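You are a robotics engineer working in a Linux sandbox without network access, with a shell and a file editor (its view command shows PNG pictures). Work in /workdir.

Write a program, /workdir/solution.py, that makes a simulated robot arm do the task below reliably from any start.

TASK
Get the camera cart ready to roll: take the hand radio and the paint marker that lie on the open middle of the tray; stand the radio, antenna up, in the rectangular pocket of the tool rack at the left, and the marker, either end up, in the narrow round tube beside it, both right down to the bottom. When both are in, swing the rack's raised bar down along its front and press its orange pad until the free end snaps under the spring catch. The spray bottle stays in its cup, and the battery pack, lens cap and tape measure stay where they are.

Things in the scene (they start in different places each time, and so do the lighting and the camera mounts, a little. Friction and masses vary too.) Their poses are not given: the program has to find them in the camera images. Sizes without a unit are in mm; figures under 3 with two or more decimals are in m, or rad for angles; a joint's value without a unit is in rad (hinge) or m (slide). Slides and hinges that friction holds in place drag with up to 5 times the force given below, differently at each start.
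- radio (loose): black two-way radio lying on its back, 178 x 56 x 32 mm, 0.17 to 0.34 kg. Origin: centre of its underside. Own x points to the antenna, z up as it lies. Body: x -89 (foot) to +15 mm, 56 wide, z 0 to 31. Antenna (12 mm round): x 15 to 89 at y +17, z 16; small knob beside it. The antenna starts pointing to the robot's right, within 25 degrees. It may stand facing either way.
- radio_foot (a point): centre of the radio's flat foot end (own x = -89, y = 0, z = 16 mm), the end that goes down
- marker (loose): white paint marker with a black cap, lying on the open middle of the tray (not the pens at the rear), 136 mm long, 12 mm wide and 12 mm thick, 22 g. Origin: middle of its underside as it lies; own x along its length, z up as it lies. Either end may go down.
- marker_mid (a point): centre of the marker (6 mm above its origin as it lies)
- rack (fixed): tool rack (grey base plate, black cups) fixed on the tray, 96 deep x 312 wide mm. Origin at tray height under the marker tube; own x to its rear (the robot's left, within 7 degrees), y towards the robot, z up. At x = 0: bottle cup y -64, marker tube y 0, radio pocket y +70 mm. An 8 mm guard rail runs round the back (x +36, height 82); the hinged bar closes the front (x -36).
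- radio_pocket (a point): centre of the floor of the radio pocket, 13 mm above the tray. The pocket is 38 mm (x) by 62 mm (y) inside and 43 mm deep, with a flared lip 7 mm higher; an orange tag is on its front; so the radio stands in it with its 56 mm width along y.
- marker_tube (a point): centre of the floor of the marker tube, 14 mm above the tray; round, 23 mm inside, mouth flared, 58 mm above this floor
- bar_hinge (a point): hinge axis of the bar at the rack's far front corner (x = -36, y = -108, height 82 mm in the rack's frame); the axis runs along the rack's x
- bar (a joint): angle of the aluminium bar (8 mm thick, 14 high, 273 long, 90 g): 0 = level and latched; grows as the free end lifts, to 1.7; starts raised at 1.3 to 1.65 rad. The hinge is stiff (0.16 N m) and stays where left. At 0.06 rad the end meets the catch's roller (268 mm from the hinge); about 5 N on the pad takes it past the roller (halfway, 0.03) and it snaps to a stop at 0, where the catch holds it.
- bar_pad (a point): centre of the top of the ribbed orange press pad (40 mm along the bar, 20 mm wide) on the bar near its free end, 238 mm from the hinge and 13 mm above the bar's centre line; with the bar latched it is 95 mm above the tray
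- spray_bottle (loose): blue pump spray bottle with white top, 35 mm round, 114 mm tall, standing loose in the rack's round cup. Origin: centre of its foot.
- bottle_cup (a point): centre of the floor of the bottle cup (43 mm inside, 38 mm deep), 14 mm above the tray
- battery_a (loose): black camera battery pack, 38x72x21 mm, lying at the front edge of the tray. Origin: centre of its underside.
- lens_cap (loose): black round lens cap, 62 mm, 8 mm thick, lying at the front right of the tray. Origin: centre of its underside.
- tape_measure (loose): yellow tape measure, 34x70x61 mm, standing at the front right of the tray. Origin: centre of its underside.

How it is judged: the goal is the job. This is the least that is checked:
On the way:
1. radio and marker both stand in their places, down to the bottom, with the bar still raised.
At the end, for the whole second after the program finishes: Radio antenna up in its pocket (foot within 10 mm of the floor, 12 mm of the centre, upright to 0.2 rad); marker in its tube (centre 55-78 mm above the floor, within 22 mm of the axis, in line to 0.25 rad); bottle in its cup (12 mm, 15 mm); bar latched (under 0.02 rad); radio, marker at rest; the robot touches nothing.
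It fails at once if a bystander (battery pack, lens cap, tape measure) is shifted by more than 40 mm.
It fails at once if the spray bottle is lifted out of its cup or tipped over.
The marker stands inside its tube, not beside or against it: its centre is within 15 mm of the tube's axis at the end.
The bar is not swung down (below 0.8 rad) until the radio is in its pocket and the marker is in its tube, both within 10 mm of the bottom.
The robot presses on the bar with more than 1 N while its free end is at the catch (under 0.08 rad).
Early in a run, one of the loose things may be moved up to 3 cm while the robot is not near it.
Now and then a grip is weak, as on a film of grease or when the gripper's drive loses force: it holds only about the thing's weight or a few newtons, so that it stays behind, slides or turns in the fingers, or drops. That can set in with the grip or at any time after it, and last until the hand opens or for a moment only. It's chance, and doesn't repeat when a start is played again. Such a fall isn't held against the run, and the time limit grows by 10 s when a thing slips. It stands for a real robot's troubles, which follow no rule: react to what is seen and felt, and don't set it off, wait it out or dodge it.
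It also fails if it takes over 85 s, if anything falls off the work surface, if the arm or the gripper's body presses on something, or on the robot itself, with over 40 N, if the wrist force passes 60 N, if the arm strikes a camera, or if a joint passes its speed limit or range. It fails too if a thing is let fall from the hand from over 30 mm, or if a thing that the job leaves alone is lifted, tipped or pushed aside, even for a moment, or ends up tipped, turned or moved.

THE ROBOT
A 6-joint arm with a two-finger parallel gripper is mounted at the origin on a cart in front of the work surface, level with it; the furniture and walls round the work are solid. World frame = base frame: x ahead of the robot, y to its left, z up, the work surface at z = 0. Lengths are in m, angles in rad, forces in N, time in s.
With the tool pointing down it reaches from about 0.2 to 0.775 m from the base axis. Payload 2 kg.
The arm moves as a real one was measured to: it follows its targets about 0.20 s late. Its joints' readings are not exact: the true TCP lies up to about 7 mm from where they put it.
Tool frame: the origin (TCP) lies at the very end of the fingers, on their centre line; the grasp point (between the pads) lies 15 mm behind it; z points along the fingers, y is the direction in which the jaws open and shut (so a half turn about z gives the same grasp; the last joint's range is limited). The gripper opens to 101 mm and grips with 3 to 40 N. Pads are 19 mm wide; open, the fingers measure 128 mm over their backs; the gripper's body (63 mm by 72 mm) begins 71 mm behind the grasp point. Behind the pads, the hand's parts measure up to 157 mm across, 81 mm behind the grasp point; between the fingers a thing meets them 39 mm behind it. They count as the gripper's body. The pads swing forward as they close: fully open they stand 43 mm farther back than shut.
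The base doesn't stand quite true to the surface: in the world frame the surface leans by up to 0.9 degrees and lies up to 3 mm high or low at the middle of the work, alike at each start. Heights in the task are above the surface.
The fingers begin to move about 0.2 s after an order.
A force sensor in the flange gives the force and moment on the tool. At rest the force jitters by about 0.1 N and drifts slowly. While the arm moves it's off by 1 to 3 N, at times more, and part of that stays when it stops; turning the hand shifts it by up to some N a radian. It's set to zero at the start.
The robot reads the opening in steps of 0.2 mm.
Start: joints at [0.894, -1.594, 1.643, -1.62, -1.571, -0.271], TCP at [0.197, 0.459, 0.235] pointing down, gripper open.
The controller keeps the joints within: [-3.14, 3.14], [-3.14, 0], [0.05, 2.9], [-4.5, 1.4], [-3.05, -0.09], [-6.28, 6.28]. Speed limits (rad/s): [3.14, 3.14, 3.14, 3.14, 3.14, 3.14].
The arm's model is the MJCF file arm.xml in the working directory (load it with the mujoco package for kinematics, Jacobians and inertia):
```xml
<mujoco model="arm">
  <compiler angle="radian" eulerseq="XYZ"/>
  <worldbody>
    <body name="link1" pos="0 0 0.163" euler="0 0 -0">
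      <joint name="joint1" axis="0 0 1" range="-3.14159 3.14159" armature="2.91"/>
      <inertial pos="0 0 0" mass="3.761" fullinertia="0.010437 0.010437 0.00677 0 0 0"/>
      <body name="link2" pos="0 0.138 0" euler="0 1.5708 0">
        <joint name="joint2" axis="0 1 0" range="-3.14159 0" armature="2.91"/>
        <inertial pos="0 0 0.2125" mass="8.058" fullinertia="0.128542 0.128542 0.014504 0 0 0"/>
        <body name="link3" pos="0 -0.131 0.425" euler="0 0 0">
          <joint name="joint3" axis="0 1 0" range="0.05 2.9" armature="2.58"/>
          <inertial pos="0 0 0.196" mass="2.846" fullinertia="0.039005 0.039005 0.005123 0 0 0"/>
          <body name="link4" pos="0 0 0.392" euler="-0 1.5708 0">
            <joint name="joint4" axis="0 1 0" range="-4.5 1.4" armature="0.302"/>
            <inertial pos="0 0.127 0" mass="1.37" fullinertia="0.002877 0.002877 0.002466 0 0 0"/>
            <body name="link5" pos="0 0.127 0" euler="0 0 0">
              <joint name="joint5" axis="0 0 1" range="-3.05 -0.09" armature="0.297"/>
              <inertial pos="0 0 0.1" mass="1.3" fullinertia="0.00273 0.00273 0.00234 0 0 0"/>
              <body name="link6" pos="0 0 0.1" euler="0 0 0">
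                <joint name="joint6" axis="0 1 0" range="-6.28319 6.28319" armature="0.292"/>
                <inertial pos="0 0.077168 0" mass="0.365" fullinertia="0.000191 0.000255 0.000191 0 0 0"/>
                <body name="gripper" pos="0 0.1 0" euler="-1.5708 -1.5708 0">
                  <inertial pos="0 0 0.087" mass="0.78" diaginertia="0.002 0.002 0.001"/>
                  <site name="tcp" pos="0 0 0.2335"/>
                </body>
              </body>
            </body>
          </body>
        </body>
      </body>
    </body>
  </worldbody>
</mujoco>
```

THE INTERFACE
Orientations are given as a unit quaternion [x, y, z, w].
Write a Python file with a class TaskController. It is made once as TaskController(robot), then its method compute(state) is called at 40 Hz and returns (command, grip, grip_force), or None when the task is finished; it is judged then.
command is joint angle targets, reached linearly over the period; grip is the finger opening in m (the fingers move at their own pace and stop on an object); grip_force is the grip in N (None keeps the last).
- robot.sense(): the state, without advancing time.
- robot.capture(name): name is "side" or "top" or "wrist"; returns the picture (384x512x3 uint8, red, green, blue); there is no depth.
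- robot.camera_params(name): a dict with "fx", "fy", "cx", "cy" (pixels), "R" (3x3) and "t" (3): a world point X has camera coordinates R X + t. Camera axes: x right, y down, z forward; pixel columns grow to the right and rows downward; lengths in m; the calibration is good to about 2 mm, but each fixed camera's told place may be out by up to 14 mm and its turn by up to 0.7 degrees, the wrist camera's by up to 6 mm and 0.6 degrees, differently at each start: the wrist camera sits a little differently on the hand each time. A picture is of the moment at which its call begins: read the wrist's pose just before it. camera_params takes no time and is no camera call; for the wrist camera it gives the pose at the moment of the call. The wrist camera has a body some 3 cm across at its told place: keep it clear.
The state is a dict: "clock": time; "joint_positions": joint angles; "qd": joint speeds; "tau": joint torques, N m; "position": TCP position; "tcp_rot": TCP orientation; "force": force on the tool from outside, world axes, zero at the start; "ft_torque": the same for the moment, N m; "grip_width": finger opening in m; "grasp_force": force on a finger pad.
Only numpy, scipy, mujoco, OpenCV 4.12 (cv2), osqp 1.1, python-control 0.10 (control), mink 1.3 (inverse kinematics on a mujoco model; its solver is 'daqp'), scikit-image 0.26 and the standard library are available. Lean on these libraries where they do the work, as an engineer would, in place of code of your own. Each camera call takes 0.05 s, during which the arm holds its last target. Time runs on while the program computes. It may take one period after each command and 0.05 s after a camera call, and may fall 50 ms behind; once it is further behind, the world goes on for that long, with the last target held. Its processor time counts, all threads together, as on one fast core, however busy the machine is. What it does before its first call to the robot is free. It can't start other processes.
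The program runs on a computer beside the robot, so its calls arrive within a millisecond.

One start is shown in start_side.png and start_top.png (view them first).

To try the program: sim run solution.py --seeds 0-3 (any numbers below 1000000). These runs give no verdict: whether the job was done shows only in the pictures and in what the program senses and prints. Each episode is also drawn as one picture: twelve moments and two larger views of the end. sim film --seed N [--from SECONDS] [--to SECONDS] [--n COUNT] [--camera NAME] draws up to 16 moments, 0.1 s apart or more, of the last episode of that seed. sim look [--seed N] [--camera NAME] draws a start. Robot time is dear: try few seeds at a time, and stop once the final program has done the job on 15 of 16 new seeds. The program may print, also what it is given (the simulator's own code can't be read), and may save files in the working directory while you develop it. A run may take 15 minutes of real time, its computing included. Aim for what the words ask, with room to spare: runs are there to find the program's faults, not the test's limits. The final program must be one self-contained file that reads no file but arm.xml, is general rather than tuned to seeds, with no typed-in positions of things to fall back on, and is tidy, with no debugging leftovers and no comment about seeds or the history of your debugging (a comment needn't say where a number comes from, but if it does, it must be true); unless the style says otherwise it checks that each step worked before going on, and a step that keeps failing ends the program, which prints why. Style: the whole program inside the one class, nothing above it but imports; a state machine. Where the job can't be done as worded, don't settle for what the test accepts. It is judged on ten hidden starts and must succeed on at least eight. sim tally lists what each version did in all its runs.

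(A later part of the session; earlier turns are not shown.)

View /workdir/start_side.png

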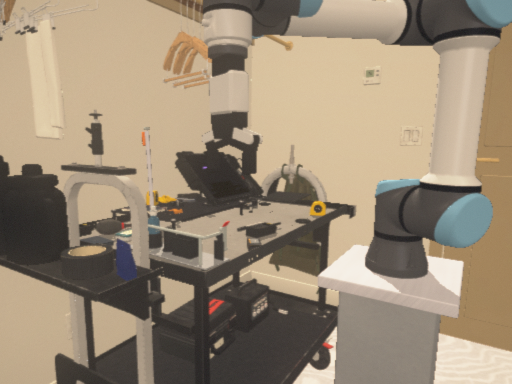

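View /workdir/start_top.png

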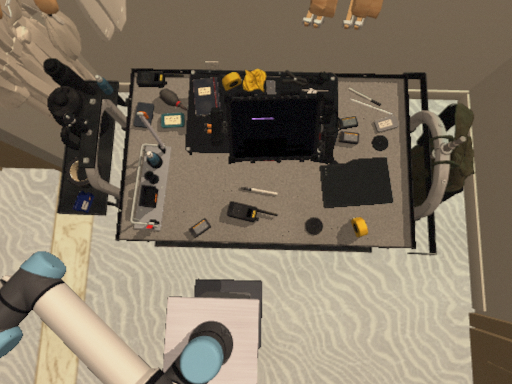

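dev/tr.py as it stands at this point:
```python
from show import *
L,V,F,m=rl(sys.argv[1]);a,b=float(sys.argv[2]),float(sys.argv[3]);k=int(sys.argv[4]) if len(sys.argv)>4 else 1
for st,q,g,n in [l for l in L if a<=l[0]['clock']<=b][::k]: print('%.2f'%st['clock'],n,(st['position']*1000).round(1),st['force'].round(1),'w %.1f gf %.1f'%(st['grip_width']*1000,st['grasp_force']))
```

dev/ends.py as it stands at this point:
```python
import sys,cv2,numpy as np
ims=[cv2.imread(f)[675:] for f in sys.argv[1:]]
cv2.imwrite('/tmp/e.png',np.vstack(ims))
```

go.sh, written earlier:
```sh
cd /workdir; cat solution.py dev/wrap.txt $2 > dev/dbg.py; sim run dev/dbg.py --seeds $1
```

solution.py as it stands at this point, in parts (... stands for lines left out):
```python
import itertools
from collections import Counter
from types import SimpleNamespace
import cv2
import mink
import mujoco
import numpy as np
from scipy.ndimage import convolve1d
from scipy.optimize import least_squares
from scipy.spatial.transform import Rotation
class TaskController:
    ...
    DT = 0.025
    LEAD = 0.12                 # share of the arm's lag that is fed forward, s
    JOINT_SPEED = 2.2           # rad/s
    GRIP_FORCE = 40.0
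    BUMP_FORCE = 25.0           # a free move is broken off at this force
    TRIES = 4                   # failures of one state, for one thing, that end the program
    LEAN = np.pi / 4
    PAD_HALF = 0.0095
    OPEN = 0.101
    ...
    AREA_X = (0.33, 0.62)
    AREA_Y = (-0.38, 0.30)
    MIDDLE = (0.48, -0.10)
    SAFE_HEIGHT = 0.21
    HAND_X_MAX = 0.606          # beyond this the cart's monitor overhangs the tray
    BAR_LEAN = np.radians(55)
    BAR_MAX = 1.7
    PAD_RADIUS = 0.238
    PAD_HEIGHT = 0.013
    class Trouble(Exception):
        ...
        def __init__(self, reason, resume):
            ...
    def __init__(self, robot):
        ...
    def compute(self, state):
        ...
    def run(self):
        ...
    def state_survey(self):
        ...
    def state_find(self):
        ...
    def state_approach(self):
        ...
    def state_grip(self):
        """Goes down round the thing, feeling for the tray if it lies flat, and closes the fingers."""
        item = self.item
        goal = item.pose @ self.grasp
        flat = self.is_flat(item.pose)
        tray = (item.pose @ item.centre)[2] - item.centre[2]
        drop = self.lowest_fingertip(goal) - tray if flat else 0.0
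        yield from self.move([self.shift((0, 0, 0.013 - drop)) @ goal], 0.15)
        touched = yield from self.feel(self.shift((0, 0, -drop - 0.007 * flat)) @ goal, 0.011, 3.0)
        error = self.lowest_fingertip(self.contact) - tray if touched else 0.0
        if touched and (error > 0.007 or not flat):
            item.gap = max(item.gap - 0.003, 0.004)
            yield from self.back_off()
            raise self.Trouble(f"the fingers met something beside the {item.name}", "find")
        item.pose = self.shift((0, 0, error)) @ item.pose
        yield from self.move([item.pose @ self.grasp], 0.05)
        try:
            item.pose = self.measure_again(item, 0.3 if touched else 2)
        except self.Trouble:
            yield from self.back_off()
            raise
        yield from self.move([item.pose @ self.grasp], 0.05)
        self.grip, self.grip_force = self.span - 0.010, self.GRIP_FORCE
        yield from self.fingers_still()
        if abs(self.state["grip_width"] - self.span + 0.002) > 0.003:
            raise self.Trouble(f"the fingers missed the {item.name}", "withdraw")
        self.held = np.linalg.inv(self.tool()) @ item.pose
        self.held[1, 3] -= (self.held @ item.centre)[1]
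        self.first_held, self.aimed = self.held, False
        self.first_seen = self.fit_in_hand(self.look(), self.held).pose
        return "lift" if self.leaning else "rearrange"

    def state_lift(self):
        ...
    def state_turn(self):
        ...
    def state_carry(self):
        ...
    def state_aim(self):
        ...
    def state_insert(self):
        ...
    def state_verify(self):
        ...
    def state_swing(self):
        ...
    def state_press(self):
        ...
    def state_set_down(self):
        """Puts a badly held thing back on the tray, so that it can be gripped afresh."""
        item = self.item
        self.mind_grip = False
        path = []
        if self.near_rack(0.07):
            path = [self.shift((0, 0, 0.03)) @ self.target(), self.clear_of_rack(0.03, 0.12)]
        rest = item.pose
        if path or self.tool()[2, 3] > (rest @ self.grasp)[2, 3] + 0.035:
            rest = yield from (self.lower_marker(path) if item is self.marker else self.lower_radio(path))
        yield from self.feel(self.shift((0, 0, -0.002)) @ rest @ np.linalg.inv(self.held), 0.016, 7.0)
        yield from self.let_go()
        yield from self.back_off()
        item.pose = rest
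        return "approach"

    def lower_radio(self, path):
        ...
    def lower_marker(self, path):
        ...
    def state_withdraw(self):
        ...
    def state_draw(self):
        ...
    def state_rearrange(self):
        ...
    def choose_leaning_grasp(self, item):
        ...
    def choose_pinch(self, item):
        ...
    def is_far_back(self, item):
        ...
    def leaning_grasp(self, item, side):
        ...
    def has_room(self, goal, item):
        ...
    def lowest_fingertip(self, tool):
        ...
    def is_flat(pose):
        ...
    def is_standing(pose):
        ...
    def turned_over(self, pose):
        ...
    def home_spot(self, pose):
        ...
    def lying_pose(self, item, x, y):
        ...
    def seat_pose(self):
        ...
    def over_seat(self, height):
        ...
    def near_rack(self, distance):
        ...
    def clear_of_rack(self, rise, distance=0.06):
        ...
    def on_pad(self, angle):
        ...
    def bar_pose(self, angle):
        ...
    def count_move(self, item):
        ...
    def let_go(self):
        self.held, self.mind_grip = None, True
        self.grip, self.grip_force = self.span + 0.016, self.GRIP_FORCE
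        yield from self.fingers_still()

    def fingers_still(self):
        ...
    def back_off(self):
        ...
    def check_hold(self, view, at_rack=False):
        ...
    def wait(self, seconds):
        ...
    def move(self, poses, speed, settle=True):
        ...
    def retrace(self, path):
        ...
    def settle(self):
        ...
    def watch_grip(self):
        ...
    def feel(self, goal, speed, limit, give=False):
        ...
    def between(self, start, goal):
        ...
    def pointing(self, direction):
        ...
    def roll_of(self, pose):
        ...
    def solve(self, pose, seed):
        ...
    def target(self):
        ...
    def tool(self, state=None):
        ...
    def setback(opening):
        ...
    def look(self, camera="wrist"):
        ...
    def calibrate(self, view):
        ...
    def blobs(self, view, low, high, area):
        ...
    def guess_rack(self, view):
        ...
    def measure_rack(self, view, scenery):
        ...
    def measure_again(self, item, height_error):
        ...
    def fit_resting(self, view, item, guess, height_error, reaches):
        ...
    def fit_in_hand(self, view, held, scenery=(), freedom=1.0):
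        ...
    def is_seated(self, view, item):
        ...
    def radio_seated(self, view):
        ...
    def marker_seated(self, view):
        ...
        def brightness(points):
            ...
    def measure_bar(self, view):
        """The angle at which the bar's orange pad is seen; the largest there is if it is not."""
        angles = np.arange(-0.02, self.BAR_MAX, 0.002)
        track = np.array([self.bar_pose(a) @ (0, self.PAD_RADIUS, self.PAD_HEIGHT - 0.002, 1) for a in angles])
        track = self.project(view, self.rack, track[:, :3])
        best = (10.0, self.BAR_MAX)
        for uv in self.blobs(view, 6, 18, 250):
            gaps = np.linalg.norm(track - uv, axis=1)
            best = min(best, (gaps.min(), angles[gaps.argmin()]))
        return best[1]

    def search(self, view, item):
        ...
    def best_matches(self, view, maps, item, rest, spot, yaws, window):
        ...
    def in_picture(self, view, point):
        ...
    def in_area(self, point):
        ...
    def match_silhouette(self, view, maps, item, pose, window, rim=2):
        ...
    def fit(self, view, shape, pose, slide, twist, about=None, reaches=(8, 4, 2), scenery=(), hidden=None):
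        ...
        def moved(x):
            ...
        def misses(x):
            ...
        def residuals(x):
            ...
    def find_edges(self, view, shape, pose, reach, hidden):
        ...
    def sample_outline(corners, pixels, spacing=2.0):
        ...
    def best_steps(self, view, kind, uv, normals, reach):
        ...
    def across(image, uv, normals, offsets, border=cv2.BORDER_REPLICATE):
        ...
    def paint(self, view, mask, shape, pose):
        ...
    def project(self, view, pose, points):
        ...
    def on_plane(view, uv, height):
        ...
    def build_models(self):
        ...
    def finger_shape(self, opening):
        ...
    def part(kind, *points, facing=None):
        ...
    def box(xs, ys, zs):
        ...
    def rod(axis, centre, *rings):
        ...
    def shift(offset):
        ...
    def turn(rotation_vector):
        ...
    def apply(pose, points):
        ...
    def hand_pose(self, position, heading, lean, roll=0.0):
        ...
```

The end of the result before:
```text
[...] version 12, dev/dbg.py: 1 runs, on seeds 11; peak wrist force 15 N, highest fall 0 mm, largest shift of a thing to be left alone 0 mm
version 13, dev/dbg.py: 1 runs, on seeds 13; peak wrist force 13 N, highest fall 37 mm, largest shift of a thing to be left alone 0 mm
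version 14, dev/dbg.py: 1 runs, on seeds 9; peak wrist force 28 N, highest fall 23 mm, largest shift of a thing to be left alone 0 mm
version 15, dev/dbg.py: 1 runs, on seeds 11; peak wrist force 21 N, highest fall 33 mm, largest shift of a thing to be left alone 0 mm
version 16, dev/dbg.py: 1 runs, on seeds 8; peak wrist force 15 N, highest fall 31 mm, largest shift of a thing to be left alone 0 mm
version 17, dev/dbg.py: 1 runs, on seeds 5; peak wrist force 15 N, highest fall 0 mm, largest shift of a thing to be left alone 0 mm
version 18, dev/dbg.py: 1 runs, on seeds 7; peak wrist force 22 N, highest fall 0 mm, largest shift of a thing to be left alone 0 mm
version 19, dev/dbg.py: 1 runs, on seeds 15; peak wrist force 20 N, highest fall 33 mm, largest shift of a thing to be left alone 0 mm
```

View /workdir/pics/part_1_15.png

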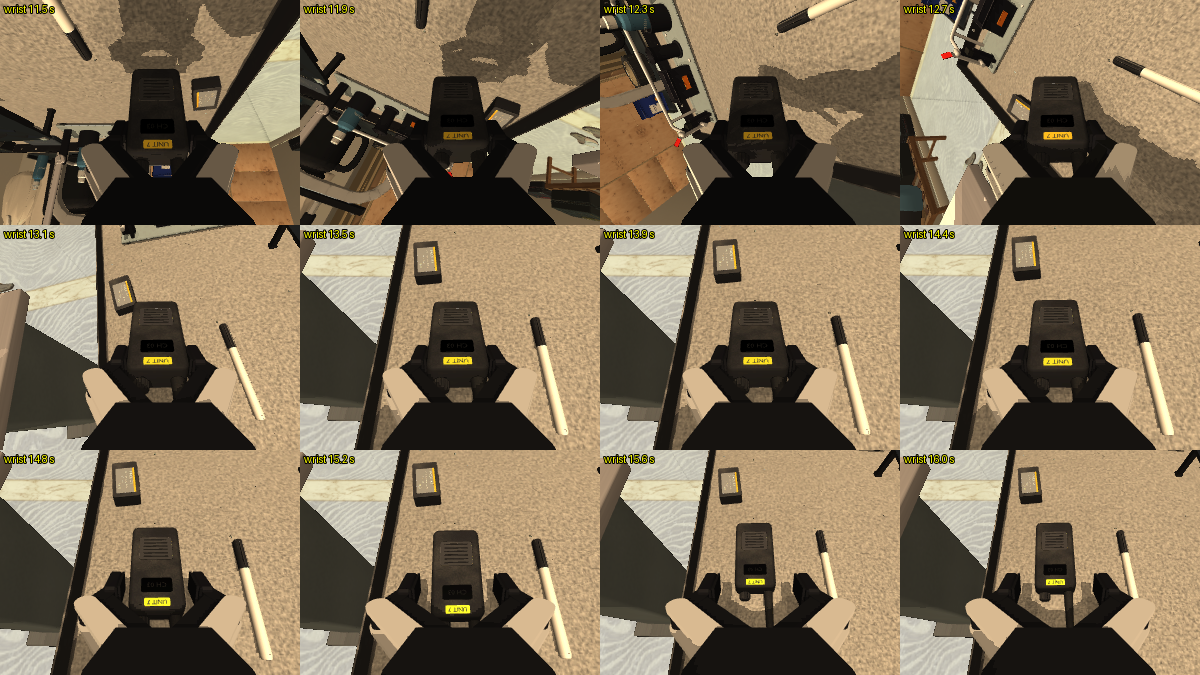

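```bash
cd /workdir; python - <<'E'
s=open('solution.py').read()
old="""        yield from self.feel(self.shift((0, 0, -0.002)) @ rest @ np.linalg.inv(self.held), 0.016, 7.0)
        yield from self.let_go()
"""
new="""        goal = self.shift((0, 0, -0.002)) @ rest @ np.linalg.inv(self.held)
        if (yield from self.feel(goal, 0.016, 7.0)) and self.contact[2, 3] > goal[2, 3] + 0.008:
            # It has turned in the fingers and touches with one end: lightly held, it turns back.
            self.grip_force = 6.0
            yield from self.wait(0.2)
            yield from self.feel(goal, 0.016, 9.0)
        yield from self.let_go()
"""
assert s.count(old)==1
open('solution.py','w').write(s.replace(old,new))
E
cd dev; . ./fn.sh; inj 15 "[('radio','carry',.5,'weak',.3),('marker','lift',.45,'weak',.3)]"; python tr.py -1 13.8 17.4 4; cd ..; sim tally | tail -1
```

```text
seed 15: ran (66.01 s, 0.33 s of it while the program computed)
  peaks (forces smoothed over 0.04 s; joint_speed as a share of its limit): {'wrist_N': 15.2, 'joint_speed': 0.7}
  printed:
    inject ('radio', 'carry', 0.5, 'weak', 0.3) 11.4
    11.4 s, carry: the grip on the radio has gone weak
    inject ('marker', 'lift', 0.45, 'weak', 0.3) 38.9
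    39.0 s, lift: the grip on the marker has gone weak
    39.2 s, set_down: the marker has slipped out of the fingers
    Done: radio and marker are in the rack and the bar is latched.
    survey 0.0, find 1.9, approach 3.4, grip 4.5, lift 7.9, turn 8.6, carry 10.9, set_down 11.4, approach 17.8, grip 18.1, lift 21.8, turn 22.4, carry 24.7, aim 26.8, insert 26.9, verify 30.4, find 31.3, approach 33.9, grip 35.1, lift 38.5, set_down 39.0, withdraw 39.2, find 40.6, approach 41.6, grip 43.0, lift 46.4, turn 47.1, carry 49.4, aim 51.5, insert 51.7, verify 55.2, swing 55.8, press 61.2
    /workdir/dev/r_1799225545838.pkl
seed 15 drawn, picture: /workdir/pics/film_45_15.png
1 run
13.80 set_down [431.4 -91.7  33.8] [-1.5 -0.8  0. ] w 53.6 gf 49.8
13.90 set_down [431.5 -91.8  33.8] [-1.7 -0.6 -0.5] w 53.6 gf 49.8
14.00 set_down [431.4 -91.8  33. ] [-1.7 -0.4  0. ] w 53.6 gf 49.8
14.10 set_down [431.4 -91.8  31.8] [-1.8 -0.3 -0.9] w 53.6 gf 49.8
14.20 set_down [431.4 -91.7  30.3] [-1.6 -0.6  0. ] w 53.6 gf 49.6
14.30 set_down [431.5 -91.7  28.9] [-1.6 -2.2  6. ] w 53.6 gf 50.1
14.40 set_down [431.6 -91.7  27.7] [-1.3 -2.7  9.4] w 53.6 gf 50.3
14.50 set_down [431.6 -91.5  28.5] [-0.7  0.9  5.4] w 53.6 gf 50.0
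14.60 set_down [431.5 -91.7  29. ] [-1.   0.1  0.5] w 54.7 gf 11.5
14.70 set_down [431.5 -91.7  29.3] [-1.2  0.4  0.5] w 54.7 gf 11.5
14.80 set_down [431.5 -91.8  29.4] [-0.9 -0.   0.4] w 54.7 gf 11.5
14.90 set_down [431.5 -91.8  28.9] [-1.4 -0.5  0.6] w 54.7 gf 11.5
15.00 set_down [431.5 -91.8  27.9] [-0.7 -0.9  1.5] w 54.7 gf 11.5
15.10 set_down [431.5 -91.8  26.5] [-0.5 -0.9  2.3] w 54.7 gf 11.3
15.20 set_down [431.6 -91.8  25. ] [-1.  -0.8  1.4] w 54.7 gf 11.3
15.30 set_down [431.5 -91.7  23.4] [-0.9 -1.3  1.9] w 54.7 gf 11.2
15.40 set_down [431.5 -91.8  21.8] [-0.6 -0.7  2.8] w 54.7 gf 11.1
15.50 set_down [431.5 -91.7  20.2] [-1.1 -0.7  2.5] w 54.7 gf 11.1
15.60 set_down [431.5 -91.8  18.6] [-1.  -0.9  2. ] w 54.7 gf 11.0
15.70 set_down [431.5 -91.8  17. ] [-0.6 -1.1  1.2] w 54.7 gf 10.9
15.80 set_down [431.5 -91.7  15.4] [-1.5 -0.6  1.6] w 54.7 gf 10.9
15.90 set_down [431.5 -91.8  13.8] [-1.  -0.5  1.2] w 54.7 gf 10.8
16.00 set_down [431.5 -91.8  12.2] [-1.8 -1.6  2.7] w 54.7 gf 10.8
16.10 set_down [431.5 -91.8  10.6] [-1.2 -0.2  2.1] w 54.7 gf 10.7
16.20 set_down [431.5 -91.8   9. ] [-1.2 -0.5  1.2] w 54.7 gf 10.7
16.30 set_down [431.5 -91.7   7.4] [-0.9 -0.2  1. ] w 54.7 gf 10.6
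16.40 set_down [431.5 -91.8   5.9] [-1.7 -0.1  1.3] w 54.7 gf 10.6
16.50 set_down [431.5 -91.7   4.9] [-2.  -0.5  1.1] w 54.7 gf 10.6
16.60 set_down [431.5 -91.7   4.7] [-3.  -2.6  7.8] w 53.4 gf 48.5
16.70 set_down [431.5 -91.7   4.5] [-2.5 -2.5  8.5] w 53.4 gf 48.5
16.80 set_down [431.5 -91.7   4.2] [-1.2 -0.8  2.4] w 64.8 gf 0.0
16.90 set_down [431.5 -91.7   4.2] [-1.  -1.1  2.3] w 71.1 gf 0.0
17.00 set_down [431.5 -91.7   4.2] [-1.1 -0.8  2.2] w 71.1 gf 0.0
17.10 set_down [431.5 -91.8   4.2] [-1.1 -0.7  2.1] w 71.1 gf 0.0
17.20 set_down [431.4 -93.5   6.2] [-2.   1.4  0.2] w 71.1 gf 0.0
17.30 set_down [ 431.7 -102.4   15. ] [-2.3  0.7 -0.4] w 71.1 gf 0.0
17.40 set_down [ 432.3 -116.4   28.8] [-2.7 -1.   1.6] w 71.1 gf 0.0
The program as it stands hasn't run.
```

```bash
cd /workdir; sim tally | tail -3; python - <<'E'
s=open('solution.py').read()
old="""        self.grip, self.grip_force = self.span + 0.016, self.GRIP_FORCE
        yield from self.fingers_still()
"""
new="""        self.grip = self.span + 0.016
        yield from self.fingers_still()
        self.grip_force = self.GRIP_FORCE
"""
assert s.count(old)==1
s=s.replace(old,new)
old="        self.grip, self.grip_force = self.span - 0.010, self.GRIP_FORCE\n"
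assert s.count(old)==1
open('solution.py','w').write(s)
E
cd dev; . ./fn.sh; inj 16 "[('radio','turn',.3,'weak',.3),('marker','carry',.4,'weak',.25)]"; cd ..; sim tally | tail -2
```

```text
version 20, solution.py: 4 runs, on seeds 100-103; peak wrist force 29 N, highest fall 0 mm, largest shift of a thing to be left alone 0 mm
version 21, dev/dbg.py: 1 runs, on seeds 15; peak wrist force 15 N, highest fall 2 mm, largest shift of a thing to be left alone 0 mm
The program as it stands hasn't run.
seed 16: ran (76.73 s)
  peaks (forces smoothed over 0.04 s; joint_speed as a share of its limit): {'wrist_N': 16.21, 'joint_speed': 0.7}
  printed:
    inject ('radio', 'turn', 0.3, 'weak', 0.3) 9.1
    9.2 s, turn: the grip on the radio has gone weak
    inject ('marker', 'carry', 0.4, 'weak', 0.25) 38.3
    38.3 s, carry: the grip on the marker has gone weak
    51.1 s, lift: the grip on the marker has gone weak
    Done: radio and marker are in the rack and the bar is latched.
    survey 0.0, find 2.0, approach 3.4, grip 4.5, lift 8.2, turn 8.8, set_down 9.2, approach 14.6, grip 14.8, lift 18.4, turn 19.1, carry 21.3, aim 23.1, insert 23.3, verify 26.8, find 27.7, approach 30.2, grip 31.4, lift 34.9, turn 35.5, carry 37.9, set_down 38.3, approach 47.2, grip 47.5, lift 51.0, set_down 51.1, approach 52.7, grip 53.0, lift 56.6, turn 57.3, carry 59.6, aim 61.8, insert 61.9, verify 66.0, swing 66.5, press 71.9
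    /workdir/dev/r_1799225739459.pkl
seed 16 drawn, picture: /workdir/pics/film_46_16.png
1 run
version 22, dev/dbg.py: 1 runs, on seeds 16; peak wrist force 16 N, highest fall 0 mm, largest shift of a thing to be left alone 0 mm
The program as it stands hasn't run.
```

```bash
cd /workdir; md5sum solution.py; sim run solution.py --seeds 200-204; sim tally | tail -1; python dev/ends.py $(ls -t pics/film_*_20[0-4].png | sort)
```

View /tmp/e.png

```text
8ad3960f28f2eeeb80c527a4cb9990e7  solution.py
seed 200: ran (51.03 s)
  peaks (forces smoothed over 0.04 s; joint_speed as a share of its limit): {'wrist_N': 14.13, 'joint_speed': 0.71}
  printed:
    8.2 s, lift: the grip on the radio has gone weak
    Done: radio and marker are in the rack and the bar is latched.
seed 201: ran (71.68 s)
  peaks (forces smoothed over 0.04 s; joint_speed as a share of its limit): {'wrist_N': 14.82, 'joint_speed': 0.7}
  printed:
    42.9 s, press: the bar is not latched
    52.0 s, press: the bar is not latched
    61.1 s, press: the bar is not latched
    70.3 s, press: the bar is not latched
    Stopped in step 'press': the bar is not latched
seed 202: ran (49.5 s)
  peaks (forces smoothed over 0.04 s; joint_speed as a share of its limit): {'wrist_N': 14.89, 'joint_speed': 0.7}
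  printed:
    24.7 s, lift: the grip on the marker has gone weak
    Done: radio and marker are in the rack and the bar is latched.
seed 203: ran (44.08 s)
  peaks (forces smoothed over 0.04 s; joint_speed as a share of its limit): {'wrist_N': 16.16, 'joint_speed': 0.7}
  printed:
    Done: radio and marker are in the rack and the bar is latched.
seed 204: ran (53.2 s)
  peaks (forces smoothed over 0.04 s; joint_speed as a share of its limit): {'wrist_N': 16.06, 'joint_speed': 0.7}
  printed:
    9.3 s, turn: the radio has slipped out of the fingers
    Done: radio and marker are in the rack and the bar is latched.
seed 200 drawn, picture: /workdir/pics/film_51_200.png
seed 201 drawn, picture: /workdir/pics/film_51_201.png
seed 202 drawn, picture: /workdir/pics/film_51_202.png
seed 203 drawn, picture: /workdir/pics/film_51_203.png
seed 204 drawn, picture: /workdir/pics/film_51_204.png
5 run
version 23, solution.py as it stands: 5 runs, on seeds 200-204; peak wrist force 16 N, highest fall 45 mm, largest shift of a thing to be left alone 0 mm
```

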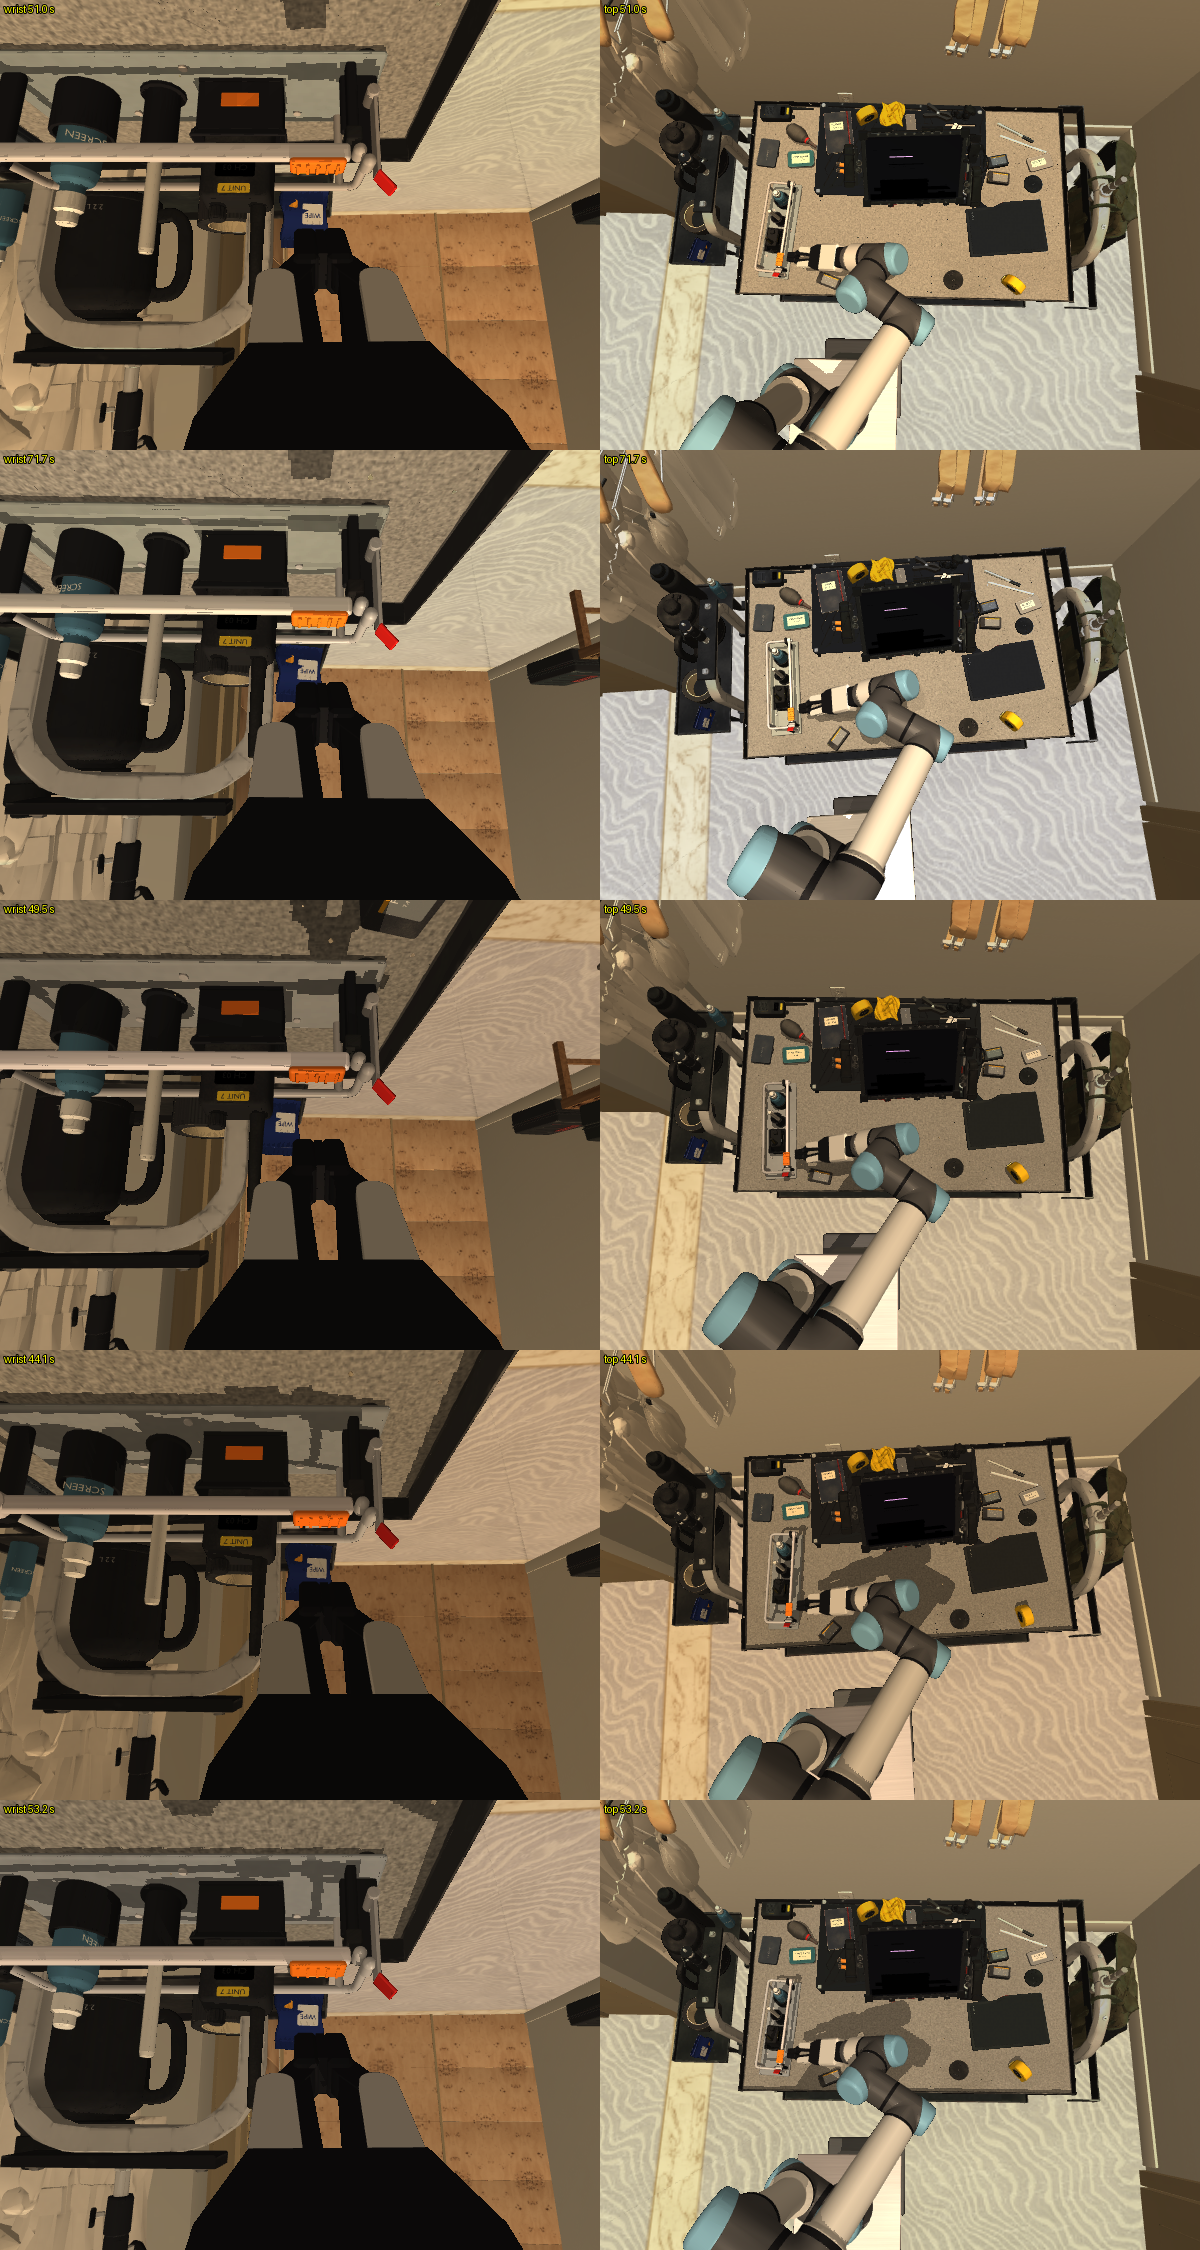

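```bash
cd /workdir; sim film --seed 204 --from 8.4 --to 11.4 --n 12 --camera wrist; cd dev; cat wrap.txt; sh go.sh 201; cat show.py
```

```text
picture: /workdir/pics/part_3_204.png

import pickle as _pk, time as _t
_Base=TaskController
class TaskController(_Base):
    def __init__(s,r):
        super().__init__(r); s.L=[]; s.V=[]; s.F=[]; s.nm=''; s.T=[]
        for n in dir(_Base):
            if n.startswith('state_'): setattr(s,n,s._w(n,getattr(s,n)))
    def _w(s,n,f):
        def g():
            s.nm=n[6:]; s.T.append('%s %.1f'%(s.nm,s.state['clock'])); return (yield from f())
        return g
    def look(s,camera='wrist'):
        v=super().look(camera); v.i=len(s.V); s.V.append(dict(vars(v),grey=None,warmth=None,nm=s.nm,t=s.state['clock'],held=s.held,rack=s.rack,item=s.item.name)); return v
    def fit(s,view,shape,pose,*a,**k):
        f=super().fit(view,shape,pose,*a,**k); s.F.append((view.i,[vars(p) for p in shape],pose,f.pose,f.support)); return f
    def compute(s,st):
        try: r=super().compute(st)
        except Exception:
            import traceback; print(traceback.format_exc()); r=None
        s.L.append((st,s.q.copy(),s.grip,s.nm))
        if r is None or st['clock']>getattr(s,'TMAX',104):
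            print(', '.join(s.T)); fn='/workdir/dev/r_%d.pkl'%(_t.time()*1000); print(fn); _pk.dump((s.L,s.V,s.F,s.mount),open(fn,'wb')); return None
        return r
seed 201: ran (71.68 s)
  peaks (forces smoothed over 0.04 s; joint_speed as a share of its limit): {'wrist_N': 14.82, 'joint_speed': 0.7}
  printed:
    42.9 s, press: the bar is not latched
    52.0 s, press: the bar is not latched
    61.1 s, press: the bar is not latched
    70.3 s, press: the bar is not latched
    Stopped in step 'press': the bar is not latched
    survey 0.0, find 2.0, approach 3.4, grip 4.6, lift 8.0, turn 8.7, carry 10.9, aim 12.8, insert 12.9, verify 16.3, find 17.2, approach 19.8, grip 20.9, lift 24.4, turn 25.0, carry 27.2, aim 29.7, insert 29.8, verify 33.5, swing 34.0, press 39.3, swing 42.9, press 48.5, swing 52.0, press 57.6, swing 61.1, press 66.8
    /workdir/dev/r_1799226520593.pkl
seed 201 drawn, picture: /workdir/pics/film_52_201.png
1 run
from v import *
import sys
def rl(a): 
    return pickle.load(open(glob.glob('/workdir/dev/r_*%s.pkl'%a)[0],'rb')) if len(a)>3 else load('r',int(a))
def draw(V,F,sel=None,verbose=True,cols=4,sc=1):
    ims=[];lab=[]
    for i,v in enumerate(V):
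        if sel is not None and i not in sel: continue
        im=cv2.resize((255*(v['picture']/255.)**.7).astype(np.uint8),None,fx=sc,fy=sc);fs=[f for f in F if f[0]==i]
        for f in fs:
            d=np.linalg.inv(f[2])@f[3]
            if verbose: print(i,v['nm'],v['item'],len(f[1]),'sup %.2f'%f[4],'pos',f[3][:3,3],'d',(d[:3,3]*1000).round(1),np.degrees(Ro.from_matrix(d[:3,:3]).as_rotvec()).round(1))
        best={}
        for f in fs:
            if f[4]>=best.get(len(f[1]),[0]*5)[4]: best[len(f[1])]=f
        for f in best.values():
            M=v['from_world']@f[3]
            for p in f[1]:
                if p['kind']=='blind':continue
                Y=p['points']@M[:3,:3].T+M[:3,3];u=Y[:,:2]/Y[:,2:]*v['focal']+v['centre']
                cv2.polylines(im,[cv2.convexHull(np.int32(((u+.5)*sc-.5)*8))],True,(0,255,0),1,cv2.LINE_AA,3)
        ims.append(im);lab.append('%d %s %.1f'%(i,v['nm'],v['t']))
    sheet(ims,cols,labels=lab)
if __name__=='__main__':
    L,V,F,m=rl(sys.argv[1]);print(m[:3,3],Ro.from_matrix(m[:3,:3]).as_rotvec())
    sel=eval(sys.argv[2]) if len(sys.argv)>2 else range(2,99)
    draw(V,F,sel,cols=4 if len(sel)>6 else 2,sc=1 if len(sel)>6 else 1.6)
```

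View /workdir/pics/part_3_204.png

```bash
cd /workdir/dev; cat > bar.py <<'E'
import os,sys,glob,pickle,numpy as np,cv2
from types import SimpleNamespace as N
os.chdir('/workdir'); sys.path.insert(0,'/workdir')
from solution import TaskController as T
c=T(None); ims=[]
for f in sorted(glob.glob('dev/r_*.pkl')+glob.glob('dev/old/r_*.pkl')):
    try: L,V,F,m=pickle.load(open(f,'rb'))
    except Exception: continue
    for v in [v for v in V if v['nm']=='press'][:1]:
        v=N(**v); c.rack=v.rack
        rgb=v.picture.astype(np.float32); v.warmth=rgb[...,0]-rgb[...,2]; v.grey=rgb.mean(2)
        angles=np.arange(-.04,1.7,.002)
        tr=c.project(v,c.rack,np.array([c.bar_pose(a)@(0,.238,.011,1) for a in angles])[:,:3])
        out=[]
        for uv in c.blobs(v,6,18,100):
            g=np.linalg.norm(tr-uv,axis=1)
            if g.min()<30: out.append((uv.round(1),g.min().round(1),angles[g.argmin()].round(3)))
        P=[s for s in L if s[3]=='press']; t0=P[0][0]['clock']; P=[s for s in P if s[0]['clock']<t0+4]
        zs=np.array([(np.linalg.inv(c.rack)@c.tool(s[0])@[c.PAD_HALF,0,0,1])[2] for s in P]); fz=np.array([s[0]['force'][2] for s in P])
        print(f[-10:-4],'meas %.3f'%c.measure_bar(v),out,'px/0.01rad %.1f'%np.linalg.norm(tr[25]-tr[20]),'zmin %.1f'%(zs.min()*1e3),'f %.1f'%(fz.max()-fz[0]))
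        u=tr[20].astype(int); im=cv2.resize(v.picture[u[1]-25:u[1]+25,u[0]-40:u[0]+60],None,fx=3,fy=3); cv2.circle(im,(120,75),2,(0,255,0),-1); ims.append(im[...,::-1])
ims=ims[-20:]; ims+=[ims[0]*0]*(-len(ims)%4)
cv2.imwrite('/tmp/t.png',np.vstack([np.hstack(ims[i:i+4]) for i in range(0,len(ims),4)]))
E
python bar.py; python tr.py 520593 39.3 42 3
```

View /tmp/t.png

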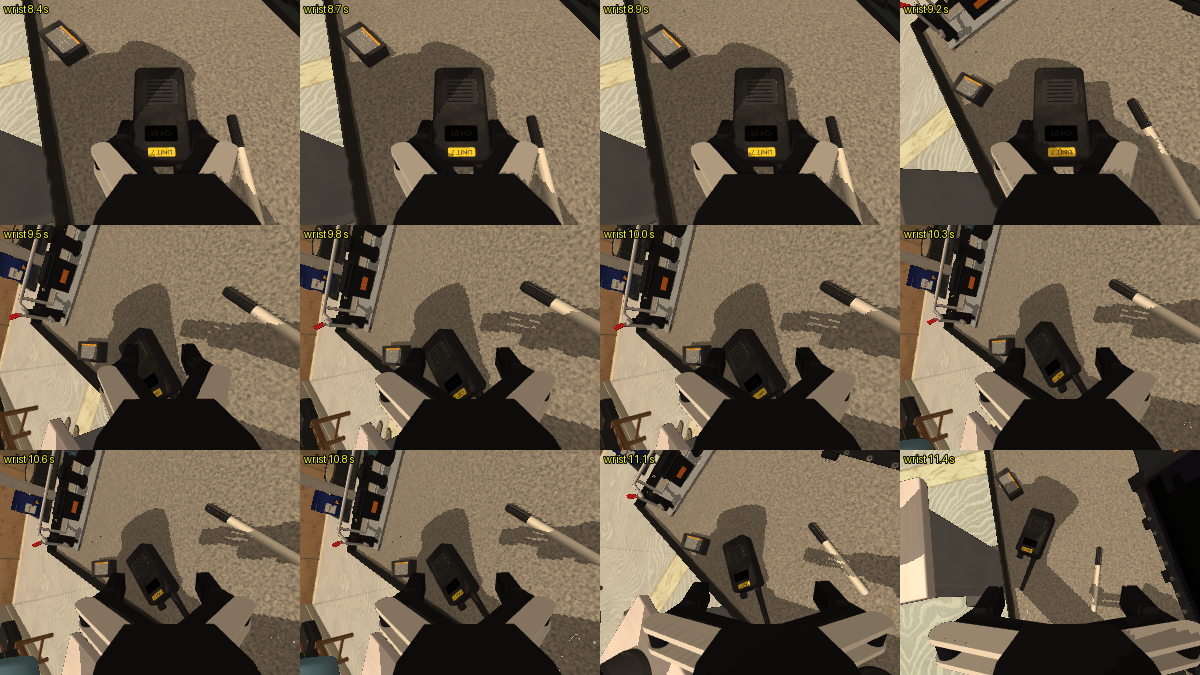

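```text
447971 meas 0.012 [(array([274.7, 149.8]), np.float64(0.8), np.float64(0.012)), (array([237.8, 222.8]), np.float64(21.0), np.float64(0.292))] px/0.01rad 2.7 zmin 96.5 f 27.2
667805 meas 0.012 [(array([268.3, 147.5]), np.float64(1.1), np.float64(0.012)), (array([230.1, 227. ]), np.float64(19.6), np.float64(0.314)), (array([196.7, 286. ]), np.float64(22.6), np.float64(0.532)), (array([175.6, 316.8]), np.float64(21.5), np.float64(0.644))] px/0.01rad 2.7 zmin 96.9 f 26.9
859675 meas 0.010 [(array([274.7, 143.7]), np.float64(1.8), np.float64(0.01)), (array([235.4, 226.3]), np.float64(19.4), np.float64(0.32)), (array([203.3, 288.8]), np.float64(19.0), np.float64(0.544))] px/0.01rad 2.7 zmin 96.9 f 28.8
861794 meas 0.014 [(array([273.5, 142.5]), np.float64(1.3), np.float64(0.014))] px/0.01rad 2.7 zmin 97.1 f 30.0
862567 meas 0.010 [(array([276.7, 144.7]), np.float64(1.8), np.float64(0.01)), (array([242.5, 226.3]), np.float64(15.4), np.float64(0.31)), (array([215.9, 291.6]), np.float64(10.1), np.float64(0.528))] px/0.01rad 2.8 zmin 96.9 f 27.4
913267 meas 0.012 [(array([267.6, 146.1]), np.float64(1.4), np.float64(0.012))] px/0.01rad 2.7 zmin 97.8 f 12.8
122528 meas 0.004 [(array([276.6, 140.8]), np.float64(1.7), np.float64(0.004)), (array([283.7, 193.9]), np.float64(16.0), np.float64(0.18)), (array([239. , 225.8]), np.float64(17.5), np.float64(0.324)), (array([211.9, 293.6]), np.float64(9.8), np.float64(0.552)), (array([191.9, 321.7]), np.float64(9.1), np.float64(0.65))] px/0.01rad 2.7 zmin 97.3 f 11.6
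124112 meas 0.010 [(array([270.8, 144.5]), np.float64(1.2), np.float64(0.01)), (array([204.5, 267.9]), np.float64(25.6), np.float64(0.482)), (array([232.2, 225.7]), np.float64(19.2), np.float64(0.318)), (array([187. , 304.6]), np.float64(19.6), np.float64(0.604))] px/0.01rad 2.7 zmin 97.3 f 12.7
466969 meas 0.008 [(array([276. , 142.2]), np.float64(0.1), np.float64(0.008))] px/0.01rad 2.7 zmin 97.2 f 11.9
470184 meas 0.012 [(array([274.7, 148.7]), np.float64(0.8), np.float64(0.012)), (array([242.3, 228. ]), np.float64(14.6), np.float64(0.312))] px/0.01rad 2.7 zmin 97.2 f 13.2
491850 meas 0.010 [(array([274.1, 145.3]), np.float64(1.0), np.float64(0.01)), (array([216. , 278.5]), np.float64(14.6), np.float64(0.498)), (array([184.6, 331.8]), np.float64(8.7), np.float64(0.678))] px/0.01rad 2.7 zmin 97.4 f 11.3
538490 meas 0.004 [(array([269.2, 138.5]), np.float64(2.2), np.float64(0.004)), (array([231.1, 221.1]), np.float64(22.2), np.float64(0.318))] px/0.01rad 2.8 zmin 97.6 f 13.1
136373 meas 0.008 [(array([270.2, 142.9]), np.float64(0.7), np.float64(0.008)), (array([233.3, 212.1]), np.float64(22.7), np.float64(0.278)), (array([245.6, 220.8]), np.float64(8.2), np.float64(0.292))] px/0.01rad 2.7 zmin 97.2 f 11.4
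443947 meas 0.006 [(array([270.7, 144.9]), np.float64(1.1), np.float64(0.006)), (array([215.6, 248. ]), np.float64(25.6), np.float64(0.406)), (array([187.1, 305.1]), np.float64(19.7), np.float64(0.606))] px/0.01rad 2.7 zmin 96.7 f 11.9
836107 meas 0.006 [(array([275.8, 142.4]), np.float64(0.3), np.float64(0.006))] px/0.01rad 2.7 zmin 96.9 f 11.7
244545 meas 0.004 [(array([277. , 141.8]), np.float64(2.0), np.float64(0.004)), (array([244.9, 224.7]), np.float64(12.6), np.float64(0.312)), (array([211.9, 293.4]), np.float64(10.3), np.float64(0.55)), (array([192. , 321.9]), np.float64(9.2), np.float64(0.652))] px/0.01rad 2.7 zmin 96.7 f 13.1
101056 meas 0.008 [(array([270.5, 144.9]), np.float64(1.0), np.float64(0.008)), (array([206. , 260.1]), np.float64(28.4), np.float64(0.458)), (array([234.5, 225.4]), np.float64(17.4), np.float64(0.312)), (array([187.3, 304.8]), np.float64(19.6), np.float64(0.606))] px/0.01rad 2.7 zmin 96.8 f 11.1
447452 meas 0.006 [(array([273.4, 136.6]), np.float64(0.2), np.float64(0.006)), (array([244.1, 209.7]), np.float64(14.8), np.float64(0.286))] px/0.01rad 2.7 zmin 96.9 f 12.5
556748 meas 0.008 [(array([269.3, 142.9]), np.float64(0.2), np.float64(0.008)), (array([233.6, 211.8]), np.float64(22.6), np.float64(0.276)), (array([245.8, 220.3]), np.float64(8.2), np.float64(0.29))] px/0.01rad 2.7 zmin 97.3 f 12.5
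068225 meas 0.014 [(array([265.9, 143.7]), np.float64(1.1), np.float64(0.014)), (array([238.2, 208.1]), np.float64(14.3), np.float64(0.254))] px/0.01rad 2.7 zmin 97.1 f 12.2
545838 meas 0.014 [(array([265.6, 143.9]), np.float64(0.8), np.float64(0.014)), (array([238.3, 208.3]), np.float64(14.1), np.float64(0.254))] px/0.01rad 2.7 zmin 97.1 f 12.1
739459 meas 0.008 [(array([271.9, 148. ]), np.float64(1.3), np.float64(0.008)), (array([241.6, 228.2]), np.float64(12.1), np.float64(0.304))] px/0.01rad 2.7 zmin 96.5 f 12.9
520593 meas 1.700 [(array([273.7, 140.4]), np.float64(2.9), np.float64(-0.006)), (array([241.1, 222.8]), np.float64(12.5), np.float64(0.306)), (array([205.3, 293.7]), np.float64(10.8), np.float64(0.56))] px/0.01rad 2.7 zmin 96.3 f 13.7
39.30 swing [466.8 183.1 129.3] [0.8 0.9 1. ] w -0.0 gf 0.0
39.38 press [466.8 183.1 129.4] [0.7 0.5 1.3] w -0.0 gf 0.0
39.45 press [466.9 183.1 129.4] [1.  1.4 1.1] w -0.0 gf 0.0
39.52 press [466.9 183.  129. ] [0.7 1.1 1.6] w 0.0 gf 0.3
39.60 press [466.8 183.  128.2] [1.4 1.6 1.6] w 0.0 gf 0.3
39.67 press [466.6 183.  127.2] [1.8 1.6 1.1] w 0.0 gf 0.3
39.75 press [466.5 183.  126.2] [2.  0.5 1.4] w 0.0 gf 0.3
39.83 press [466.3 183.  125.1] [1.7 1.1 1.3] w 0.0 gf 0.3
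39.90 press [466.2 183.  124. ] [1.4 0.7 1.8] w 0.0 gf 0.3
39.98 press [466.1 183.  122.9] [1.2 0.9 2. ] w -0.0 gf 0.3
40.05 press [465.9 183.  121.8] [1.2 0.6 1.9] w -0.0 gf 0.3
40.12 press [465.8 183.  120.7] [0.6 1.2 1.3] w -0.0 gf 0.3
40.20 press [465.6 183.  119.6] [1.1 0.5 1.1] w -0.0 gf 0.3
40.27 press [465.6 183.  118.6] [ 0.6 -0.1  7.2] w -0.0 gf 3.2
40.35 press [465.5 183.  117.6] [ 0.1 -0.1  6.4] w 0.0 gf 2.9
40.42 press [465.4 183.  116.5] [1.2 0.2 5.9] w 0.0 gf 2.4
40.50 press [465.2 183.  115.4] [1.8 0.3 4.6] w -0.0 gf 2.0
40.58 press [465.1 182.9 114.2] [2.1 0.5 4.8] w -0.0 gf 1.6
40.65 press [464.9 183.  113.1] [3.4 0.9 4. ] w -0.0 gf 1.2
40.73 press [464.8 182.9 111.9] [2.3 1.3 2.7] w -0.0 gf 0.8
40.80 press [464.5 182.9 110.7] [1.9 0.1 1.4] w -0.0 gf 0.4
40.88 press [464.3 182.9 109.5] [1.2 0.3 0.4] w -0.0 gf 0.0
40.95 press [464.1 182.9 108.4] [1.7 0.7 1. ] w -0.0 gf 0.0
41.02 press [463.9 182.9 107.4] [1.9 1.1 1.1] w -0.0 gf 0.0
41.10 press [463.8 182.9 106.7] [1.6 0.9 1.3] w -0.0 gf 0.0
41.17 press [463.8 182.9 106.4] [1.6 0.7 1.6] w -0.0 gf 0.0
41.25 press [463.8 182.9 106. ] [1.4 0.9 1.4] w -0.0 gf 0.0
41.33 press [463.8 182.9 105.6] [1.1 0.5 1.1] w -0.0 gf 0.0
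41.40 press [463.8 182.9 105.1] [1.3 0.1 0.8] w -0.0 gf 0.0
41.48 press [463.8 182.9 104.5] [1.2 0.9 0.9] w -0.0 gf 0.0
41.55 press [463.8 182.9 104.1] [-0.5  0.3  5.7] w 0.0 gf 2.5
41.62 press [463.9 183.  103.7] [-3.2 -1.1 12.4] w 0.0 gf 5.8
41.70 press [463.9 183.  103.7] [-3.1 -1.8 11.7] w 0.0 gf 5.5
41.77 press [463.9 182.9 104.1] [-0.6  0.1  4.7] w 0.0 gf 1.9
41.85 press [463.8 183.  104.4] [0.5 0.4 1.3] w 0.0 gf 0.5
41.92 press [463.8 182.9 104.6] [1.1 0.5 0.4] w -0.0 gf 0.0
42.00 press [463.8 183.  105.8] [ 1.6  0.1 -0.2] w -0.0 gf 0.0
```

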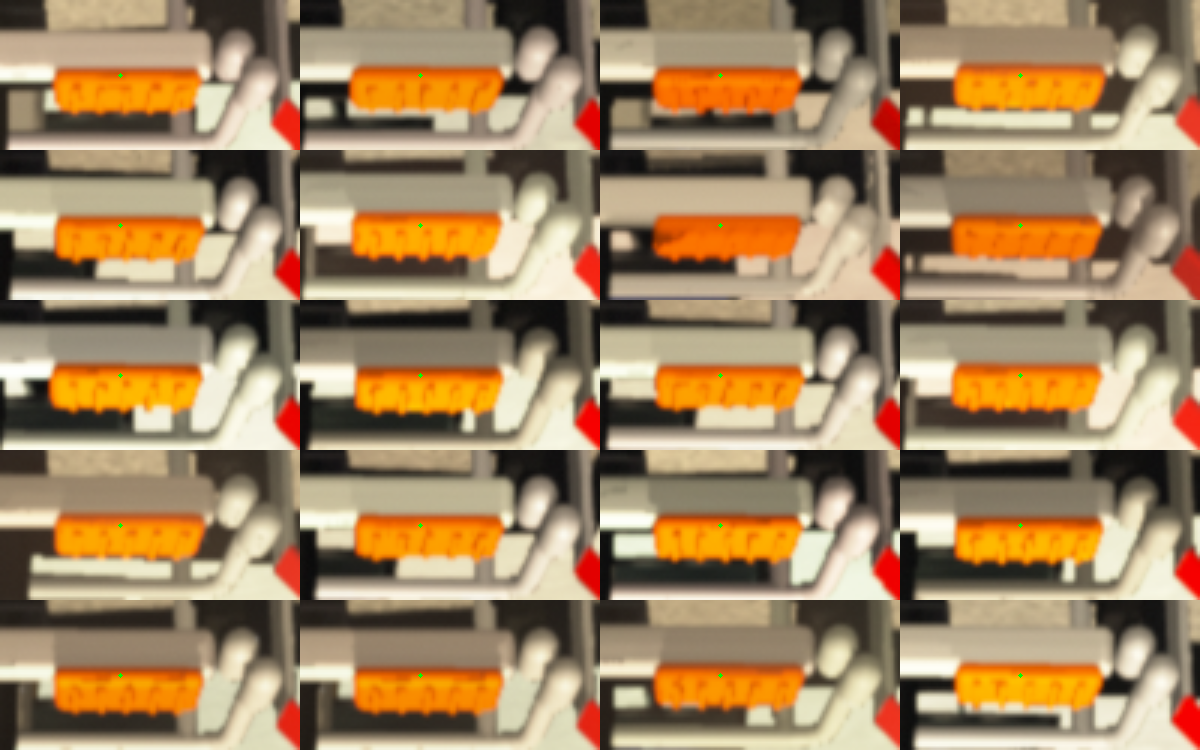

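```bash
cd /workdir; python - <<'E'
s=open('solution.py').read()
for old,new in [("self.PAD_RADIUS, self.PAD_HEIGHT - 0.002, 1) for a","self.PAD_RADIUS, self.PAD_HEIGHT, 1) for a"),
 ("        for uv in self.blobs(view, 6, 18, 250):\n","        for uv in self.blobs(view, 6, 30, 250):     # in bright light the pad looks yellow\n")]:
    assert s.count(old)==1; s=s.replace(old,new)
open('solution.py','w').write(s)
E
cd dev; python bar.py | cut -c1-18 | tr '\n' ';'; echo
cat > hue.py <<'E'
import os,sys,glob,pickle,numpy as np,cv2
from types import SimpleNamespace as N
os.chdir('/workdir'); sys.path.insert(0,'/workdir')
from solution import TaskController as T
c=T(None)
for f in sorted(glob.glob('dev/r_*.pkl')+glob.glob('dev/old/r_*.pkl')):
    try: L,V,F,m=pickle.load(open(f,'rb'))
    except Exception: continue
    R=[v['rack'] for v in V if v['rack'] is not None]
    if not R: continue
    o=[]
    for vi,part in ((2,-1),(2,-2)):
        v=N(**V[vi]); m=np.zeros((384,512),np.uint8); c.paint(v,m,[c.rack_shape[part]],R[0]); m=cv2.erode(m,np.ones((3,3)))
        h=cv2.cvtColor(v.picture,cv2.COLOR_RGB2HSV)[m>0].astype(int); h[:,0]=(h[:,0]+90)%180-90
        o.append((len(h),np.median(h,axis=0)))
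    v=N(**V[0]); u=c.project(v,R[0],c.rack_shape[-2].points.mean(0)[None])[0].astype(int)
    hs=cv2.cvtColor(v.picture[u[1]-12:u[1]+12,u[0]-12:u[0]+12],cv2.COLOR_RGB2HSV).astype(int); hh=(hs[...,0]+90)%180-90
    mk=(hh>=-7)&(hh<=5)&(hs[...,1]>150)&(hs[...,2]>45)
    print(f[-10:-4],o,'top',mk.sum(),np.median(hs[mk],axis=0)[1:])
E
python hue.py | sed 's/array//g' | sort -u -k2
```

```text
447971 meas 0.002 ;667805 meas 0.004 ;859675 meas 0.002 ;861794 meas 0.008 ;862567 meas 0.002 ;913267 meas 0.004 ;122528 meas 0.002 ;124112 meas 0.002 ;466969 meas 0.004 ;470184 meas 0.004 ;491850 meas -0.000;538490 meas 0.004 ;136373 meas 0.006 ;443947 meas -0.000;836107 meas 0.002 ;244545 meas -0.000;101056 meas 0.002 ;447452 meas 0.002 ;556748 meas 0.006 ;068225 meas 0.004 ;545838 meas 0.006 ;739459 meas -0.000;520593 meas -0.002;
905012 [(128, ([ 10., 255., 115.])), (283, ([  0., 255., 164.]))] top 15 [212. 157.]
488722 [(139, ([ 10., 255., 159.])), (278, ([  0.5, 255. , 174. ]))] top 15 [186. 165.]
861794 [(140, ([ 10., 234.,  98.])), (249, ([  0., 255., 199.]))] top 17 [208. 195.]
587779 [(142, ([ 11., 255., 126.])), (293, ([  0., 255., 198.]))] top 15 [200. 167.]
667805 [(145, ([ 11., 240., 153.])), (261, ([  2., 249., 215.]))] top 22 [195.5 172.5]
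480018 [(146, ([ 10., 255., 120.])), (235, ([  0., 255., 195.]))] top 14 [206.5 179.5]
565842 [(149, ([ 10., 255., 126.])), (245, ([  0., 255., 219.]))] top 17 [208. 182.]
603966 [(149, ([ 11., 233., 128.])), (269, ([  2., 233., 169.]))] top 17 [208. 166.]
859675 [(151, ([ 10., 255., 122.])), (236, ([  0., 255., 183.]))] top 13 [215. 165.]
520593 [(151, ([ 11., 255., 128.])), (248, ([  2., 202., 214.]))] top 15 [219. 164.]
499176 [(152, ([ 10., 218., 103.])), (278, ([  2., 220., 183.]))] top 16 [212.5 159.5]
068225 [(154, ([ 10., 237., 116.])), (294, ([  2., 228., 196.]))] top 16 [185.5 186.5]
473645 [(154, ([ 10., 255.,  92.])), (252, ([  0., 255., 200.]))] top 17 [207. 165.]
862567 [(154, ([ 10., 255., 110.])), (254, ([  0., 255., 187.]))] top 10 [199.5 168. ]
681214 [(154, ([ 11., 255., 123.])), (285, ([  1., 255., 175.]))] top 15 [209. 178.]
601611 [(156, ([ 11., 242., 137.])), (303, ([  2., 243., 215.]))] top 14 [196.  178.5]
789399 [(163, ([ 10., 255., 119.])), (252, ([  0., 255., 213.]))] top 15 [210. 170.]
739459 [(164, ([ 10., 226.,  96.])), (241, ([  1., 255., 190.]))] top 16 [211.5 183.5]
```

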